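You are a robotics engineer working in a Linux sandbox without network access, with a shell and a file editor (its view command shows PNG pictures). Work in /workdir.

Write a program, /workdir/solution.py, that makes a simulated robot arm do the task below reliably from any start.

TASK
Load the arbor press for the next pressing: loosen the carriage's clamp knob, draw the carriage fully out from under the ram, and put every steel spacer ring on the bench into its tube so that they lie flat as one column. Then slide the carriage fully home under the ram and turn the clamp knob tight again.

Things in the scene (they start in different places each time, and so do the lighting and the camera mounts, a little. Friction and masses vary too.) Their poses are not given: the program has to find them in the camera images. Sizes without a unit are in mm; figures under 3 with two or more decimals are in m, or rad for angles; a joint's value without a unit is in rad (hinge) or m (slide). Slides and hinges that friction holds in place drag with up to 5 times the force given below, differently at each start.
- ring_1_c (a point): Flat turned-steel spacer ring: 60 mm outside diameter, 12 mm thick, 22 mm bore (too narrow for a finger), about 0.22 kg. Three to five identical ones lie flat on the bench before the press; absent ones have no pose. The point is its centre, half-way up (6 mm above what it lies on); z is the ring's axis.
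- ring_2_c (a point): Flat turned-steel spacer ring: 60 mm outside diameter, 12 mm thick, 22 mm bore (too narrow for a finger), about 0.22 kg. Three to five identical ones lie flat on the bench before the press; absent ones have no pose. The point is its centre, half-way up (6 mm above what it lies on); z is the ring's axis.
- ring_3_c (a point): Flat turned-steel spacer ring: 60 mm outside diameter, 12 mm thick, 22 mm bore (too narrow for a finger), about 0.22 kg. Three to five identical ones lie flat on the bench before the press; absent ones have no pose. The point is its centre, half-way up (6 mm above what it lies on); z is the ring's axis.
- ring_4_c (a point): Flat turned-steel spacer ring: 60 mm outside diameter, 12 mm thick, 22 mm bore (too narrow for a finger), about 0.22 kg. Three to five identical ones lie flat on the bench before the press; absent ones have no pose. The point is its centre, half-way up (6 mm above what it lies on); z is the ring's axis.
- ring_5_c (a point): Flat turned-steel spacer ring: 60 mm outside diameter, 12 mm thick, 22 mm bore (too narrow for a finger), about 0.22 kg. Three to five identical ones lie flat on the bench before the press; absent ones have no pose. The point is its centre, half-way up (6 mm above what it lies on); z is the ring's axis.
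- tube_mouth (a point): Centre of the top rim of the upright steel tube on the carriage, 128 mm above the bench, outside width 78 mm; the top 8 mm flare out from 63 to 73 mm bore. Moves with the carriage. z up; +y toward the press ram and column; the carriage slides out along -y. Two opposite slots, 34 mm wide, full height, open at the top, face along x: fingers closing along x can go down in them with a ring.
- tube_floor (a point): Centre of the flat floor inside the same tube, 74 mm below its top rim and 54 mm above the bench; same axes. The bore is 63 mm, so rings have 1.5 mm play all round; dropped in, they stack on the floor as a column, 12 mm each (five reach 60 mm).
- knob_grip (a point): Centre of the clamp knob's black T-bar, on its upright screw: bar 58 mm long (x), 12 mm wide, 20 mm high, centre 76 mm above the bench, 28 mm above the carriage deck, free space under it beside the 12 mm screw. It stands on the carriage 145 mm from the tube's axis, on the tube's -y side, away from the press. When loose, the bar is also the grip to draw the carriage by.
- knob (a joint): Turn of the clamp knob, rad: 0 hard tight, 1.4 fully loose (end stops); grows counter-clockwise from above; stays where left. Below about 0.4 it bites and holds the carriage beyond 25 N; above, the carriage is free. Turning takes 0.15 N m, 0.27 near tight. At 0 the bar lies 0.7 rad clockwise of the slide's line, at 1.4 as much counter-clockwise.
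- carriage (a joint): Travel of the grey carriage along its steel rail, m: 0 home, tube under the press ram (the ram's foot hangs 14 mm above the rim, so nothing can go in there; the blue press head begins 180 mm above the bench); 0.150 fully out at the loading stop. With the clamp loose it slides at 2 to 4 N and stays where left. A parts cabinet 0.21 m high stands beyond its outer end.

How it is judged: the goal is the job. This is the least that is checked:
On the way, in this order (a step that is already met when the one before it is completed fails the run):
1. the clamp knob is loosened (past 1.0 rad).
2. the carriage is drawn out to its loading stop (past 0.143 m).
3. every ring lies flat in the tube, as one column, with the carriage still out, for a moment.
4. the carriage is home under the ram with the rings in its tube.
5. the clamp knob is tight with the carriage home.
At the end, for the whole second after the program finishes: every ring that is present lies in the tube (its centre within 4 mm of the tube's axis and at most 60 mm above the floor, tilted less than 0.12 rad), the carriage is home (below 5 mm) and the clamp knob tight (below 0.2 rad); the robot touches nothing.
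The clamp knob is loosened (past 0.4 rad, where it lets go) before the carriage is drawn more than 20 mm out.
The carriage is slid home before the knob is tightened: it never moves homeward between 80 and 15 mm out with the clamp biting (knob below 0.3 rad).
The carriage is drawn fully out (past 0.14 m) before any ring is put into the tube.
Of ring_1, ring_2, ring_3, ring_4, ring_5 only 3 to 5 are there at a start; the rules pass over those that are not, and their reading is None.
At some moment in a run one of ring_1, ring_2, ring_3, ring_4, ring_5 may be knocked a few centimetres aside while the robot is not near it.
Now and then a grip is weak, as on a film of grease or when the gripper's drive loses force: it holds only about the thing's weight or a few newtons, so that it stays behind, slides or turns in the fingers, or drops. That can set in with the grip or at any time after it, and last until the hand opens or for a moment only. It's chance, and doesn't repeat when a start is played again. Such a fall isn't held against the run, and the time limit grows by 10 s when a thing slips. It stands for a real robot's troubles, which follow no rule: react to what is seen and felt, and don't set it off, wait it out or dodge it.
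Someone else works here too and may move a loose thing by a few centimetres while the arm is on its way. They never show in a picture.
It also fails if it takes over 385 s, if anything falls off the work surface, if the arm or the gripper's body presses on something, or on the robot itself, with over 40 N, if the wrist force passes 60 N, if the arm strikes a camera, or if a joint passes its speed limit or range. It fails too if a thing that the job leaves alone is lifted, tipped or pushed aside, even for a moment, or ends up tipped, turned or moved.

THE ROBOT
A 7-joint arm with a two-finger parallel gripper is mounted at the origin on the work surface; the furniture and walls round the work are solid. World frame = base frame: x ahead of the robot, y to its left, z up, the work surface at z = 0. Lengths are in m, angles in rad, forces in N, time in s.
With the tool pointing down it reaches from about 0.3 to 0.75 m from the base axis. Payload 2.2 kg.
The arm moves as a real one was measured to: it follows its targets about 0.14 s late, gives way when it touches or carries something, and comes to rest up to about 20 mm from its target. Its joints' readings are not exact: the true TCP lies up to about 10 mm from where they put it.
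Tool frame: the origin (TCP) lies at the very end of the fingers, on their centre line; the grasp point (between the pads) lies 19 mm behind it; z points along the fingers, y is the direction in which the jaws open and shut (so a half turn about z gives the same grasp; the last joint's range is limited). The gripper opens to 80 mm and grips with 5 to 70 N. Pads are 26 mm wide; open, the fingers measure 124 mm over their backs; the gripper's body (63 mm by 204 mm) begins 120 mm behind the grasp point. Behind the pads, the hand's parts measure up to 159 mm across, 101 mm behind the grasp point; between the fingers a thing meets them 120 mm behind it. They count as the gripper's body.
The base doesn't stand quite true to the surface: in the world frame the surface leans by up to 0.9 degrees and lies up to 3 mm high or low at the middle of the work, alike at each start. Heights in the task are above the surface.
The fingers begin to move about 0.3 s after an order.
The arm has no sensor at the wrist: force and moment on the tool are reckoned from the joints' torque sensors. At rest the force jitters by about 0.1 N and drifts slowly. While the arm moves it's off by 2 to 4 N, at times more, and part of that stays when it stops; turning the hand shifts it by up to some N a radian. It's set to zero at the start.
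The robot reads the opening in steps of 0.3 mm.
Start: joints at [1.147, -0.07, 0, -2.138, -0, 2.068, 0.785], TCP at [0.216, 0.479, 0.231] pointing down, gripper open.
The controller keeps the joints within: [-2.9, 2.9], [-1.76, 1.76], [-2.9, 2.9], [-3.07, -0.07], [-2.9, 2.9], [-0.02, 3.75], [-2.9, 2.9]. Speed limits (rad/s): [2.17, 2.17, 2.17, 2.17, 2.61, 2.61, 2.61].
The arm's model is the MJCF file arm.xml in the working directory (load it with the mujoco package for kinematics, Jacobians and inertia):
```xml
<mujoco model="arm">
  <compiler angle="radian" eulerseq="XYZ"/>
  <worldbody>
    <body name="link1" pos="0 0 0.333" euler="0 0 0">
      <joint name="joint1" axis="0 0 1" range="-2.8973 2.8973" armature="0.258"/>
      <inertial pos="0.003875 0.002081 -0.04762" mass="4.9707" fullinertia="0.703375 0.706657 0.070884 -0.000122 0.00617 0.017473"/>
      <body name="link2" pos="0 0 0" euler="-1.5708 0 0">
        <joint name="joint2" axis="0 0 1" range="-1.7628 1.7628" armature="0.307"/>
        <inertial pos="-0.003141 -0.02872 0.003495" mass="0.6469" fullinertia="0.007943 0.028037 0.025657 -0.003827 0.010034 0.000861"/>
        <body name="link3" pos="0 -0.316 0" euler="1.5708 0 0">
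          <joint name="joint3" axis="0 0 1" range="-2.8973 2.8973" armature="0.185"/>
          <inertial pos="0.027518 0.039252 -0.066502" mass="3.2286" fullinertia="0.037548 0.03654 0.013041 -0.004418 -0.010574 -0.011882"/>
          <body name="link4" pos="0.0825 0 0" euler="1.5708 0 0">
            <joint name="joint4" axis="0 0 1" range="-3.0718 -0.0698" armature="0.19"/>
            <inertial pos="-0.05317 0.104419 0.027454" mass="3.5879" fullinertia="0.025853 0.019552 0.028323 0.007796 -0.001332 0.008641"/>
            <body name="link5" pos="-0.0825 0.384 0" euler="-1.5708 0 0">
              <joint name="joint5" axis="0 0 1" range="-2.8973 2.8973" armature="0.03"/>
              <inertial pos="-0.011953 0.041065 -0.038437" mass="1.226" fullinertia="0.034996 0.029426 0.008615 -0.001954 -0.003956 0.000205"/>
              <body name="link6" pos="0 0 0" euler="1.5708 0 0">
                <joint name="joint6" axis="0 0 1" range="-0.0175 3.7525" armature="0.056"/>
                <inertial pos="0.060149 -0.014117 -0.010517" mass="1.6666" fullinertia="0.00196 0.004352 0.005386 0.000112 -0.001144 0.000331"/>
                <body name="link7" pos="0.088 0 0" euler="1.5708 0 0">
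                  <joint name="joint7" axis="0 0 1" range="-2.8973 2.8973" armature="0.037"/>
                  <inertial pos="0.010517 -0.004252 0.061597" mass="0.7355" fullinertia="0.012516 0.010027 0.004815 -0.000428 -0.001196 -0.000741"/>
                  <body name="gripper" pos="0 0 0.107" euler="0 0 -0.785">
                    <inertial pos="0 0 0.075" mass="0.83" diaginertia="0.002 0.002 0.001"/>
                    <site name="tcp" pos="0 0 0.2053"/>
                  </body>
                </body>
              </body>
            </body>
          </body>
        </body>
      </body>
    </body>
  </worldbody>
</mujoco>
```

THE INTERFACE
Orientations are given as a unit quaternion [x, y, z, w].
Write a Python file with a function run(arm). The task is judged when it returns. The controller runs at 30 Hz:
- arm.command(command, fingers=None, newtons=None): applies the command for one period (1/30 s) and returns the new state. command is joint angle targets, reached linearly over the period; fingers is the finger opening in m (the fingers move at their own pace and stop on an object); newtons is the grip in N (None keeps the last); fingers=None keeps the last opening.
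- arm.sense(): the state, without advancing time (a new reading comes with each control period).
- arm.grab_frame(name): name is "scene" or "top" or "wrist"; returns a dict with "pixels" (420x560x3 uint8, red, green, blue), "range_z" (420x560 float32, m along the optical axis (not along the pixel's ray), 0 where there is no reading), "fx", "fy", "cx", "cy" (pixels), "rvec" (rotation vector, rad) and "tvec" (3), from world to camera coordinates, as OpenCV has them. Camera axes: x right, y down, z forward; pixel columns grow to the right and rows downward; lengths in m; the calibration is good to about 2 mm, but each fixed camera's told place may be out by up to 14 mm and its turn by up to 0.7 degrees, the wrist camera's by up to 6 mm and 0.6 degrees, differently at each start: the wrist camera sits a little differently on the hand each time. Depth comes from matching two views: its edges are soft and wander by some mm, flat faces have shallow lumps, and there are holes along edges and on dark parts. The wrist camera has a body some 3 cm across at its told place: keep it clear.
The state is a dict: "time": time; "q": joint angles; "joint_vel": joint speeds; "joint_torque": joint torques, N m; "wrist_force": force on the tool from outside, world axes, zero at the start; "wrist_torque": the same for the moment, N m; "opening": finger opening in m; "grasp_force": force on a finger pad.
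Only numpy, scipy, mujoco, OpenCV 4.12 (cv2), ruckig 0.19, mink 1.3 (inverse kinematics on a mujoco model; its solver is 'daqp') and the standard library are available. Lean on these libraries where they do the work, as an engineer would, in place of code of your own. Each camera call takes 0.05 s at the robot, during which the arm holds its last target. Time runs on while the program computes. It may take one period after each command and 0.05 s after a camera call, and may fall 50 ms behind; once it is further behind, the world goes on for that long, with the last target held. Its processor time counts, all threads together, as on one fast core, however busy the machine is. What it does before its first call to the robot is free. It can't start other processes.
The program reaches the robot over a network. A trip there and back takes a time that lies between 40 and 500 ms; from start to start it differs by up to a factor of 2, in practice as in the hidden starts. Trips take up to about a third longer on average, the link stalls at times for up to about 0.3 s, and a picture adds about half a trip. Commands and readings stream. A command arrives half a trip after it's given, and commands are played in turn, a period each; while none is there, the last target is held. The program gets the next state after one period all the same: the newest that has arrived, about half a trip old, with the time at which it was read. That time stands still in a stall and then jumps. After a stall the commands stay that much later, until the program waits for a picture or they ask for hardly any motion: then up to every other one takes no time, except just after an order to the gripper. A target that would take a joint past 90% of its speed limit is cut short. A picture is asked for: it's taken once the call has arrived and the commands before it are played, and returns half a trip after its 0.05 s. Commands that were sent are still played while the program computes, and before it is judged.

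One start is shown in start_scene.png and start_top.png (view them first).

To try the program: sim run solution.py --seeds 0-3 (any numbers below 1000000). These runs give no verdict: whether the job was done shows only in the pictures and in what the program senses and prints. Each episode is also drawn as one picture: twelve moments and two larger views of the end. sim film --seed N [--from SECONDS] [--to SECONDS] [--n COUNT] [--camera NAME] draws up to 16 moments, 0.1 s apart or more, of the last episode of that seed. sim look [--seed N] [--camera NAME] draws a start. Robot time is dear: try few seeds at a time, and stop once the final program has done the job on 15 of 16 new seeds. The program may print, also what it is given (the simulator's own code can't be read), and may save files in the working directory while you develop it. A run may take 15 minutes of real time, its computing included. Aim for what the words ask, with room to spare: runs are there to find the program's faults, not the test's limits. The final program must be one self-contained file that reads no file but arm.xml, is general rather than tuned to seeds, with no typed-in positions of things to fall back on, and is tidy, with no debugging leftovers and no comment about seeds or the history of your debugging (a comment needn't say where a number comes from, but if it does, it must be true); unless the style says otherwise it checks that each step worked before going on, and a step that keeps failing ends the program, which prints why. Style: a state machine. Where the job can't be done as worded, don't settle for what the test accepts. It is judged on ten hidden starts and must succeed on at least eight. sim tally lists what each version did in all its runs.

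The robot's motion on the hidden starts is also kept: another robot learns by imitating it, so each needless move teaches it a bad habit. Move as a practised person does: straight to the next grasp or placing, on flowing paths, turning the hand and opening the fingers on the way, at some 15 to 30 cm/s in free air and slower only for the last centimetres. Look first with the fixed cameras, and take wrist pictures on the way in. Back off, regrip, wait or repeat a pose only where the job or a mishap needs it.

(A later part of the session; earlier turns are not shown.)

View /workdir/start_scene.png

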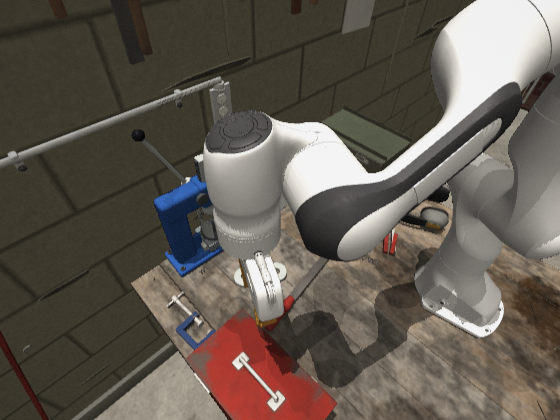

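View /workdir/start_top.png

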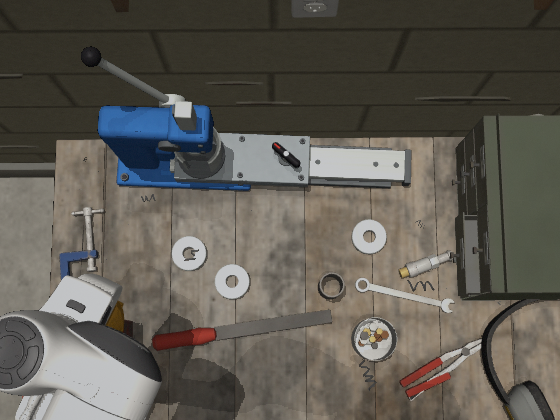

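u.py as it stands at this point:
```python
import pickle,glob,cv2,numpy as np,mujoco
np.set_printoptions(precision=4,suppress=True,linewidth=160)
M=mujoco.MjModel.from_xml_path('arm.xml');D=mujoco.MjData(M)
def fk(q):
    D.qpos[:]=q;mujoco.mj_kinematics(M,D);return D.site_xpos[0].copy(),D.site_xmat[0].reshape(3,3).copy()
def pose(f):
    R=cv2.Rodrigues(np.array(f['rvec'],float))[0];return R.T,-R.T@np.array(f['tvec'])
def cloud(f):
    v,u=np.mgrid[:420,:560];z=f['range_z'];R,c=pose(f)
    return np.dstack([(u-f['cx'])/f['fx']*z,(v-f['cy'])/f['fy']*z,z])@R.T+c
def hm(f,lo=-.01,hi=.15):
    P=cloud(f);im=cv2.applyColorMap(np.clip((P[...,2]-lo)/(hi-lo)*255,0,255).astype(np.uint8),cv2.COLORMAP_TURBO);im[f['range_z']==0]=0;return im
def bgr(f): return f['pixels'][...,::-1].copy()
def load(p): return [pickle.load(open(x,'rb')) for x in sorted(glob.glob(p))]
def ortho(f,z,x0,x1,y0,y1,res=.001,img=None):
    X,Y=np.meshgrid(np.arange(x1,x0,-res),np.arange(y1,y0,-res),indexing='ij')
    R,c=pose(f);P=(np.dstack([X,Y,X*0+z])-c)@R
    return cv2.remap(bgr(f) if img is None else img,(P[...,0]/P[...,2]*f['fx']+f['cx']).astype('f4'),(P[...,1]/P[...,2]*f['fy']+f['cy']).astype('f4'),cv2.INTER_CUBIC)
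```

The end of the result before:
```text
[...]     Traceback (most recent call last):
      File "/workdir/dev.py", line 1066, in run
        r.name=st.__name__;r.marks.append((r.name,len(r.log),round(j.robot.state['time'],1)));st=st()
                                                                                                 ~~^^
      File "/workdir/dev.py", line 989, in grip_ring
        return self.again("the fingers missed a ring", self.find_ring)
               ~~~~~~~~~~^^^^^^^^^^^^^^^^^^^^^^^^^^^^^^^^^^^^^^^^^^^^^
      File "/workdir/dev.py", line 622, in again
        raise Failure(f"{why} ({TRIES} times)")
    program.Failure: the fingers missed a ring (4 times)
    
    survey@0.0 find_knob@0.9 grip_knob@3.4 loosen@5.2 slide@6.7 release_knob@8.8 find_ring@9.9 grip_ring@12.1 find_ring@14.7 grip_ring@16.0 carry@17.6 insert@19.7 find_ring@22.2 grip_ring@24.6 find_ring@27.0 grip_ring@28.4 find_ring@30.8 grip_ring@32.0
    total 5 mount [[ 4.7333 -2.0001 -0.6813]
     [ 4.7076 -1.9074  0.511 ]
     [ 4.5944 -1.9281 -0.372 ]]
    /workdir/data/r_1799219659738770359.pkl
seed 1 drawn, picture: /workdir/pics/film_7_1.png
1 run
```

```bash
cd /workdir; cat > show.py <<'E'
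from u import *
import sys
def last(k=-1): return pickle.load(open(sorted(glob.glob('data/r_*'))[k],'rb'))
def trace(d,t0,t1,n=2):
    mk={i:nm for nm,i,t in d['marks']}
    for i,(q,s,p,f) in enumerate(d['log']):
        if t0<=s['time']<=t1 and (i%n==0 or i in mk or f is not None):
            x,R=fk(s['q']);print(f"{s['time']:.2f}",(p[:3]*1000).round(1),round(p[3],3),(x*1000).round(1),round(np.arctan2(R[0,1],-R[1,1]),3),round(R[2,0],3),s['wrist_force'].round(1),round(s['wrist_torque'][2],2),round(s['opening']*1000,1),round(s['grasp_force'],1),f if f is not None else '',mk.get(i,''))
def sheet(d,idx=None,cols=3,fn='m.png',depth=False):
    fr=[x for x in d['fr']] if idx is None else [d['fr'][i] for i in idx];o=[]
    for k,x in enumerate(fr):
        im=bgr(x[0]);cv2.putText(im,f"{k if idx is None else idx[k]} {x[4]} {x[1]['time']:.1f}",(5,15),0,.5,(0,255,255));o.append(im)
        if depth:o.append(hm(x[0],0,.17))
    while len(o)%cols:o.append(o[0]*0)
    cv2.imwrite(fn,np.vstack([np.hstack(o[i:i+cols]) for i in range(0,len(o),cols)]))
E
python -c "
from show import *
d=last();trace(d,4.2,10,3);trace(d,16.8,22.6,3);sheet(d,[2,3,4,6],4,depth=True)
cv2.imwrite('m2.png',cv2.resize(np.hstack([bgr(d['fr'][6][0])[100:330,160:400],hm(d['fr'][6][0],.05,.17)[100:330,160:400]]),None,fx=3.6,fy=3.6,interpolation=cv2.INTER_CUBIC))"
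```

View /workdir/m.png

View /workdir/m2.png

```text
4.22 [558.7 273.   94.1] 1.016 [554.8 273.7 122.9] 1.005 0.169 [-0.6 -0.2 -1.2] 0.03 68.0 0.0  
4.29 [558.7 273.   84.1] 1.016 [557.1 273.7 113.3] 1.013 0.169 [-0.3  0.8 -0.1] 0.1 60.5 0.0  
4.33 [558.7 273.   80.8] 1.016 [557.6 273.7 109.3] 1.015 0.169 [-0.9  0.4 -0.5] 0.11 57.4 0.0 0.0 
4.39 [558.7 273.   75. ] 1.016 [558.3 273.6 102.1] 1.017 0.169 [-1.4  0.6 -0.9] 0.12 50.5 0.0  
4.51 [558.7 273.   71.3] 1.016 [558.7 273.1  90.7] 1.016 0.169 [-0.8 -0.5 -0.8] 0.01 44.6 0.0  
4.62 [558.7 273.   71.2] 1.016 [558.9 272.5  80.1] 1.015 0.169 [-1.  -0.3 -0.5] 0.04 44.0 0.0  
4.70 [558.7 273.   71.2] 1.016 [559.  272.2  74. ] 1.015 0.169 [-1.1 -0.3 -1.4] 0.05 44.0 0.0  
4.80 [558.7 273.   71.2] 1.016 [559.1 271.9  71.9] 1.015 0.169 [-0.8  0.4 -0.2] 0.07 44.0 0.0  
4.90 [558.7 273.   71.2] 1.016 [559.2 272.   71.9] 1.015 0.169 [-1.   0.2  0.2] 0.07 41.8 0.0  
5.00 [558.7 273.   71.2] 1.016 [559.2 271.9  71.9] 1.015 0.169 [-1.  -0.   0.1] 0.07 33.1 0.0  
5.10 [558.7 273.   71.2] 1.016 [559.2 272.   71.9] 1.015 0.169 [-0.9  0.3 -0.1] 0.06 23.4 0.0  
5.19 [558.7 273.   71.2] 1.016 [559.2 272.   71.9] 1.015 0.169 [-1.   0.1  0.2] 0.06 14.0 0.0  
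5.28 [558.7 273.   71.2] 1.016 [558.6 272.4  71.7] 1.014 0.17 [-3.  -0.9  4.8] 0.09 9.7 70.0  loosen
5.31 [558.7 273.   71.2] 1.016 [558.6 272.4  71.7] 1.014 0.17 [-3.1 -1.   4.3] 0.13 9.7 70.0  
5.42 [558.7 273.   71.2] 1.03 [558.7 272.4  71.7] 1.014 0.17 [-2.9 -1.2  4.1] 0.09 9.7 70.0  
5.51 [558.7 273.   71.2] 1.083 [558.6 272.4  71.7] 1.014 0.17 [-2.9 -1.3  4.2] 0.1 9.7 70.0  
5.59 [558.7 273.   71.2] 1.18 [558.6 272.4  71.7] 1.016 0.17 [-2.6 -1.2  3.9] -0.03 9.7 70.0  
5.71 [558.7 273.   71.2] 1.299 [558.6 272.4  71.7] 1.049 0.17 [-0.5 -0.  -0.6] -0.15 9.7 70.0  
5.78 [558.7 273.   71.2] 1.419 [558.6 272.4  71.7] 1.097 0.171 [-0.5 -0.1  0.2] -0.18 9.7 70.0  
5.90 [558.7 273.   71.2] 1.539 [558.6 272.5  71.7] 1.233 0.172 [-0.5  0.4 -0.1] -0.12 9.7 70.0  
6.00 [558.7 273.   71.2] 1.659 [558.6 272.5  71.7] 1.355 0.173 [-1.2  0.2  0.1] -0.07 9.7 70.0  
6.09 [558.7 273.   71.2] 1.779 [558.7 272.5  71.7] 1.466 0.172 [ 0.6  1.  -0.1] -0.18 9.7 70.0  
6.21 [558.7 273.   71.2] 1.899 [558.7 272.5  71.8] 1.601 0.172 [-0.5  1.5 -0.1] -0.11 9.7 70.0  
6.30 [558.7 273.   71.2] 2.019 [558.7 272.6  71.8] 1.699 0.171 [-0.4  1.6 -0.8] -0.1 9.7 70.0  
6.41 [558.7 273.   71.2] 2.129 [558.6 272.6  71.7] 1.82 0.172 [-0.2  2.1 -0.3] -0.16 9.7 70.0  
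6.51 [558.7 273.   71.2] 2.203 [558.7 272.7  71.8] 1.938 0.171 [ 1.6  2.  -0.6] -0.32 9.7 70.0  
6.61 [558.7 273.   71.2] 2.233 [558.6 272.7  71.8] 2.056 0.17 [ 1.9  2.9 -0.9] -0.39 9.7 70.0  
6.69 [558.7 273.   71.2] 2.236 [558.6 272.7  71.8] 2.143 0.17 [ 1.8  3.6 -0.1] -0.38 9.7 70.0  slide
6.79 [558.8 271.8  71.2] 2.236 [558.6 272.7  71.8] 2.209 0.17 [ 2.   3.9 -0.7] -0.4 9.7 70.0  
6.88 [559.5 264.2  71. ] 2.236 [558.6 272.8  71.8] 2.23 0.17 [ 1.9  4.4 -0.7] -0.43 9.7 70.0  
7.02 [560.9 250.2  70.8] 2.236 [558.6 272.6  71.8] 2.232 0.17 [ 1.8  5.6 -0.8] -0.47 9.7 70.0  
7.11 [562.3 235.3  70.6] 2.236 [558.7 272.2  71.7] 2.233 0.17 [ 1.4 13.9 -2.2] -0.76 9.7 70.0  
7.15 [563.7 220.4  70.3] 2.236 [558.8 271.8  71.7] 2.234 0.17 [ 1.1 15.1 -1.6] -0.77 9.7 70.0  
7.30 [565.2 205.4  70. ] 2.236 [559.7 262.7  71.6] 2.238 0.171 [ 0.7 15.6 -1.4] -0.76 9.7 70.0  
7.41 [566.6 190.5  69.8] 2.236 [561.2 248.6  71.4] 2.238 0.172 [-0.3 15.5  0.6] -0.7 9.7 70.0  
7.49 [568.  175.6  69.5] 2.236 [562.7 234.   71.2] 2.238 0.173 [-1.1 16.   0.5] -0.61 9.7 70.0  
7.60 [569.4 160.6  69.3] 2.236 [564.9 211.5  70.8] 2.237 0.172 [-0.7 15.   0.4] -0.6 9.7 70.0  
7.72 [570.9 145.7  69. ] 2.236 [567.4 186.9  70.5] 2.236 0.169 [ 0.4 13.9  1.2] -0.61 9.7 70.0  
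7.78 [572.2 131.6  68.8] 2.236 [568.6 174.2  70.3] 2.235 0.168 [ 1.5 13.5  0.8] -0.66 9.7 70.0  
7.89 [573.2 121.3  68.6] 2.236 [570.4 155.9  70.1] 2.235 0.168 [ 1.6 13.4  0.1] -0.66 9.7 70.0  
7.99 [573.6 116.8  68.5] 2.236 [571.9 141.3  69.9] 2.236 0.168 [ 2.  12.9  1.1] -0.7 9.7 70.0  
8.10 [574.  113.3  68.5] 2.236 [573.2 127.9  69.8] 2.236 0.169 [ 1.2 12.5  1.1] -0.65 9.7 70.0  
8.21 [574.3 109.9  68.4] 2.236 [573.8 122.1  69.8] 2.237 0.17 [ 2.8 14.9 -1.3] -0.8 9.7 70.0  
8.30 [574.5 107.4  68.4] 2.236 [573.8 122.   69.7] 2.237 0.17 [ 3.  17.5 -1. ] -0.9 9.7 70.0  
8.40 [574.6 106.6  68.3] 2.236 [573.8 121.9  69.7] 2.238 0.17 [ 3.  19.4 -1.2] -1.01 9.7 70.0  
8.51 [574.5 107.7  68.4] 2.236 [573.8 121.7  69.7] 2.238 0.17 [ 2.7 23.5 -1.7] -1.15 9.7 70.0  
8.61 [573.9 113.7  68.5] 2.236 [573.9 121.4  69.7] 2.239 0.17 [ 2.5 27.  -2.1] -1.27 9.7 70.0  
8.68 [573.3 120.2  68.6] 2.236 [573.9 121.6  69.7] 2.239 0.17 [ 2.5 25.  -2. ] -1.22 9.7 70.0  
8.79 [573.1 121.9  68.6] 2.236 [573.7 122.4  69.8] 2.239 0.17 [ 2.5 11.7 -0.4] -0.71 9.7 70.0  
8.85 [573.1 121.9  68.6] 2.236 [573.7 122.6  69.8] 2.237 0.17 [2.2 8.5 0.2] -0.53 9.7 70.0 0.06 release_knob
8.91 [573.1 121.9  68.6] 2.236 [573.7 122.7  69.8] 2.236 0.17 [2.1 6.7 0.4] -0.41 9.7 70.0  
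9.02 [573.1 121.9  68.6] 2.236 [573.7 122.7  69.8] 2.235 0.171 [2.  6.4 0.1] -0.34 9.7 70.0  
9.12 [573.1 121.9  68.6] 2.236 [573.7 122.7  69.8] 2.235 0.171 [1.9 5.5 0.2] -0.35 9.7 70.0  
9.22 [573.1 121.9  68.6] 2.236 [573.7 122.8  69.8] 2.235 0.171 [2.  5.2 0.3] -0.34 9.7 70.0  
9.30 [573.1 121.9  68.6] 2.236 [573.7 122.7  69.8] 2.235 0.171 [2.  5.1 0.4] -0.35 9.7 70.0  
9.40 [573.1 121.9  68.6] 2.236 [573.8 122.7  69.8] 2.235 0.171 [1.3 4.  2. ] -0.28 11.5 6.7  
9.52 [573.1 121.9  68.6] 2.236 [573.8 122.7  69.8] 2.235 0.171 [2.4 4.5 0.6] -0.34 21.2 0.0  
16.88 [401.1 263.3  17.5] 1.666 [400.8 263.1  35. ] 1.668 -0.001 [1.1 2.  0.1] -0.06 73.0 0.0  
16.92 [401.1 263.3  15.5] 1.666 [400.8 263.1  32.2] 1.668 -0.001 [1.  2.  0.2] -0.05 73.0 0.0 0.0 
16.98 [401.1 263.3  11.6] 1.666 [400.8 263.1  27.1] 1.668 -0.001 [0.5 1.7 0.7] -0.01 73.0 0.0  
17.06 [401.1 263.3   9. ] 1.666 [400.8 263.1  21.8] 1.668 -0.001 [1.  1.8 0.7] -0.06 73.0 0.0  
17.18 [401.1 263.3   8.9] 1.666 [401.  263.2  14.5] 1.668 -0.001 [0.9 2.8 0.8] -0.03 73.0 0.0  
17.27 [401.1 263.3   8.9] 1.666 [401.1 263.3  10.5] 1.668 -0.001 [0.8 2.6 0.4] -0.04 73.0 0.0  
17.36 [401.1 263.3   8.9] 1.666 [401.2 263.4   9.9] 1.668 -0.0 [1.2 2.5 0.8] -0.04 73.0 0.0  
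17.48 [401.1 263.3   8.9] 1.666 [401.4 263.5   9.9] 1.668 -0.0 [1.1 2.6 0.8] -0.04 69.0 0.0  
17.57 [401.1 263.3   8.9] 1.666 [401.4 263.5   9.9] 1.668 -0.0 [1.  2.4 0.8] -0.05 60.5 0.0  
17.65 [401.1 263.3   8.9] 1.666 [401.4 263.5   9.9] 1.668 -0.0 [1.  2.2 1. ] -0.05 55.8 50.0  carry
17.68 [401.1 263.3   8.9] 1.666 [401.4 263.5   9.9] 1.668 -0.0 [0.9 2.3 0.9] -0.05 55.8 50.0  
17.75 [401.1 263.3  11.7] 1.666 [401.4 263.5   9.9] 1.668 -0.0 [1.2 2.2 1.1] -0.04 55.8 50.0  
17.89 [401.1 263.3  22. ] 1.666 [401.4 263.5   9.9] 1.668 -0.0 [0.9 2.3 1.1] -0.04 55.8 50.0  
17.98 [401.1 263.3  36.7] 1.666 [401.4 263.5  10.7] 1.668 -0.0 [ 0.7  2.5 -3.2] -0.03 55.8 50.0  
18.02 [402.5 263.3  51.1] 1.666 [401.4 263.5  12.4] 1.668 -0.0 [ 0.8  2.6 -4. ] -0.03 55.8 50.0  
18.18 [408.  263.5  64.6] 1.666 [401.4 263.5  31. ] 1.668 -0.0 [ 1.7  1.7 -2.6] -0.12 55.8 50.0  
18.29 [418.1 263.7  81.7] 1.666 [401.6 263.6  46.2] 1.668 0.001 [ 1.5  1.3 -2.5] -0.14 55.8 50.0  
18.37 [431.3 264.1 103.9] 1.666 [403.1 263.6  55.4] 1.667 0.001 [ 0.3  1.5 -2.2] -0.06 55.8 50.0  
18.49 [444.6 264.4 125.7] 1.666 [411.6 263.6  71.5] 1.666 0.001 [-0.6  1.9 -3.9] -0.01 55.8 50.0  
18.58 [459.  264.8 141.6] 1.666 [422.7 263.8  88.8] 1.666 0.001 [ 0.9  1.9 -4.3] -0.08 55.8 50.0  
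18.68 [477.5 265.3 149.7] 1.666 [435.9 264.2 109.4] 1.666 0.001 [ 2.3  1.6 -2.6] -0.15 55.8 50.0  
18.76 [500.3 265.9 151.3] 1.666 [447.5 264.5 127. ] 1.666 0.001 [ 2.4  1.7 -2.6] -0.14 55.8 50.0  
18.88 [524.7 266.5 151.3] 1.666 [466.8 264.9 145. ] 1.666 0.001 [ 0.6  1.1 -1.2] -0.09 55.8 50.0  
18.98 [544.8 267.  151.3] 1.666 [486.7 265.2 150.8] 1.666 0.0 [ 0.8  1.1 -1. ] -0.12 55.8 50.0  
19.07 [556.2 267.3 151.3] 1.666 [508.4 265.7 151.5] 1.666 -0.0 [ 0.9  0.8 -2.6] -0.08 55.8 50.0  
19.19 [559.3 267.4 151.3] 1.666 [535.8 266.4 151.1] 1.666 -0.0 [ 2.2  1.9 -1.9] -0.04 55.8 50.0  
19.27 [559.4 267.4 151.3] 1.666 [548.8 266.7 151. ] 1.666 -0.0 [ 3.   1.6 -2.5] -0.09 55.8 50.0  
19.74 [559.4 267.4 151.3] 1.666 [559.2 266.9 151.1] 1.665 -0.001 [ 2.   1.5 -2.7] -0.15 55.8 50.0  insert
19.87 [559.4 267.4 151. ] 1.666 [559.2 266.9 151.1] 1.665 -0.001 [ 2.1  1.7 -2.9] -0.14 55.8 50.0  
19.95 [559.3 267.5 147.2] 1.666 [559.2 266.9 151.1] 1.665 -0.001 [ 2.1  1.7 -2.8] -0.15 55.8 50.0  
20.07 [559.2 267.5 142.1] 1.666 [559.2 266.9 150.9] 1.665 -0.001 [ 2.   1.6 -2.1] -0.14 55.8 50.0  
20.16 [559.2 267.6 136.4] 1.666 [558.8 266.7 148.6] 1.665 -0.002 [ 2.4  2.  -2.1] -0.15 55.8 50.0  
20.24 [559.2 267.6 129.5] 1.666 [558.7 266.7 145.1] 1.665 -0.002 [ 1.9  1.5 -2.5] -0.14 55.8 50.0  
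20.37 [559.2 267.6 120.4] 1.666 [558.5 266.6 139.3] 1.665 -0.002 [ 2.   2.  -2.6] -0.12 55.8 50.0  
20.46 [559.2 267.6 109.6] 1.666 [558.4 266.5 134.2] 1.665 -0.001 [ 2.3  1.7 -2.5] -0.16 55.8 50.0  
20.53 [559.2 267.6  98.6] 1.666 [558.4 266.5 128.8] 1.665 -0.001 [1.5 3.9 2.2] -0.23 55.8 50.0  
20.65 [559.2 267.6  87.6] 1.666 [559.  267.1 119.4] 1.666 -0.0 [ 2.5  0.8 -0.9] -0.19 55.8 50.0  
20.73 [559.2 267.6  76.6] 1.666 [558.6 267.  110. ] 1.666 -0.001 [ 1.4  1.9 -0.6] -0.1 55.8 50.0  
20.87 [559.2 267.6  66.8] 1.666 [558.9 267.2  94.3] 1.666 -0.0 [ 1.4  2.2 -2.1] -0.12 55.8 50.0  
20.96 [559.2 267.6  63. ] 1.666 [559.  267.4  83.8] 1.666 -0.0 [ 1.5  3.  -1.8] -0.1 55.8 50.0  
21.06 [559.2 267.6  62.8] 1.666 [559.2 267.5  72.8] 1.666 -0.0 [ 1.5  2.4 -1.9] -0.13 55.8 50.0  
21.16 [559.2 267.6  62.8] 1.666 [559.2 267.6  65.4] 1.667 -0.0 [ 1.9  2.4 -3.2] -0.16 55.8 50.0  
21.24 [559.2 267.6  62.8] 1.666 [559.2 267.6  64.2] 1.666 -0.0 [ 2.1  1.  -0.1] -0.17 55.8 50.0  
21.34 [559.2 267.6  62.8] 1.666 [559.3 267.7  64.2] 1.667 -0.0 [ 2.   1.3 -0.9] -0.16 55.8 50.0  
21.44 [559.2 267.6  62.8] 1.666 [559.3 267.7  64.2] 1.667 0.0 [ 1.9  1.2 -0.7] -0.16 55.8 50.0  
21.52 [559.2 267.6  62.8] 1.666 [559.3 267.7  64.2] 1.666 0.0 [ 1.9  1.1 -0.5] -0.16 55.8 50.0 0.073 
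21.55 [559.2 267.6  62.8] 1.666 [559.3 267.7  64.3] 1.666 0.0 [ 2.1  1.4 -0.7] -0.17 55.8 50.0  
21.67 [559.2 267.6  62.8] 1.666 [559.3 267.7  64.2] 1.666 0.0 [ 1.9  1.1 -0.6] -0.17 55.8 50.0  
21.76 [559.2 267.6  62.8] 1.666 [559.3 267.7  64.3] 1.667 0.0 [ 2.   1.3 -0.5] -0.17 55.8 50.0  
21.81 [559.2 267.6  62.8] 1.666 [559.3 267.7  64.2] 1.666 0.0 [ 2.1  1.  -0.5] -0.16 55.8 50.0  
21.96 [559.2 267.6  62.8] 1.666 [559.3 267.7  64.1] 1.667 0.0 [ 2.5  1.1 -0.2] -0.16 55.8 50.0  
22.01 [559.2 267.6  62.8] 1.666 [559.3 267.7  64.1] 1.667 0.0 [ 2.6  1.  -0.1] -0.16 55.8 50.0  
22.17 [559.2 267.6  62.8] 1.666 [559.2 267.6  64. ] 1.667 -0.0 [2.4 1.1 0.1] -0.17 66.5 0.0  
22.18 [559.2 267.6  62.8] 1.666 [559.1 267.6  64. ] 1.667 -0.0 [2.3 1.3 0.2] -0.16 68.3 0.0 0.073 find_ring
22.25 [559.2 267.6  63.2] 1.666 [559.  267.5  63.9] 1.667 -0.0 [2.4 1.1 0.1] -0.17 71.8 0.0  
22.36 [559.2 267.6  68.1] 1.666 [558.8 267.5  63.7] 1.667 -0.0 [2.4 1.1 0.2] -0.18 73.0 0.0  
22.45 [559.2 267.6  81.9] 1.666 [558.8 267.4  63.7] 1.666 -0.0 [2.4 1.1 0.1] -0.16 73.0 0.0  
22.54 [559.2 267.6 103.5] 1.666 [558.9 267.5  64.6] 1.667 -0.0 [ 2.3  1.4 -1. ] -0.17 73.0 0.0
```

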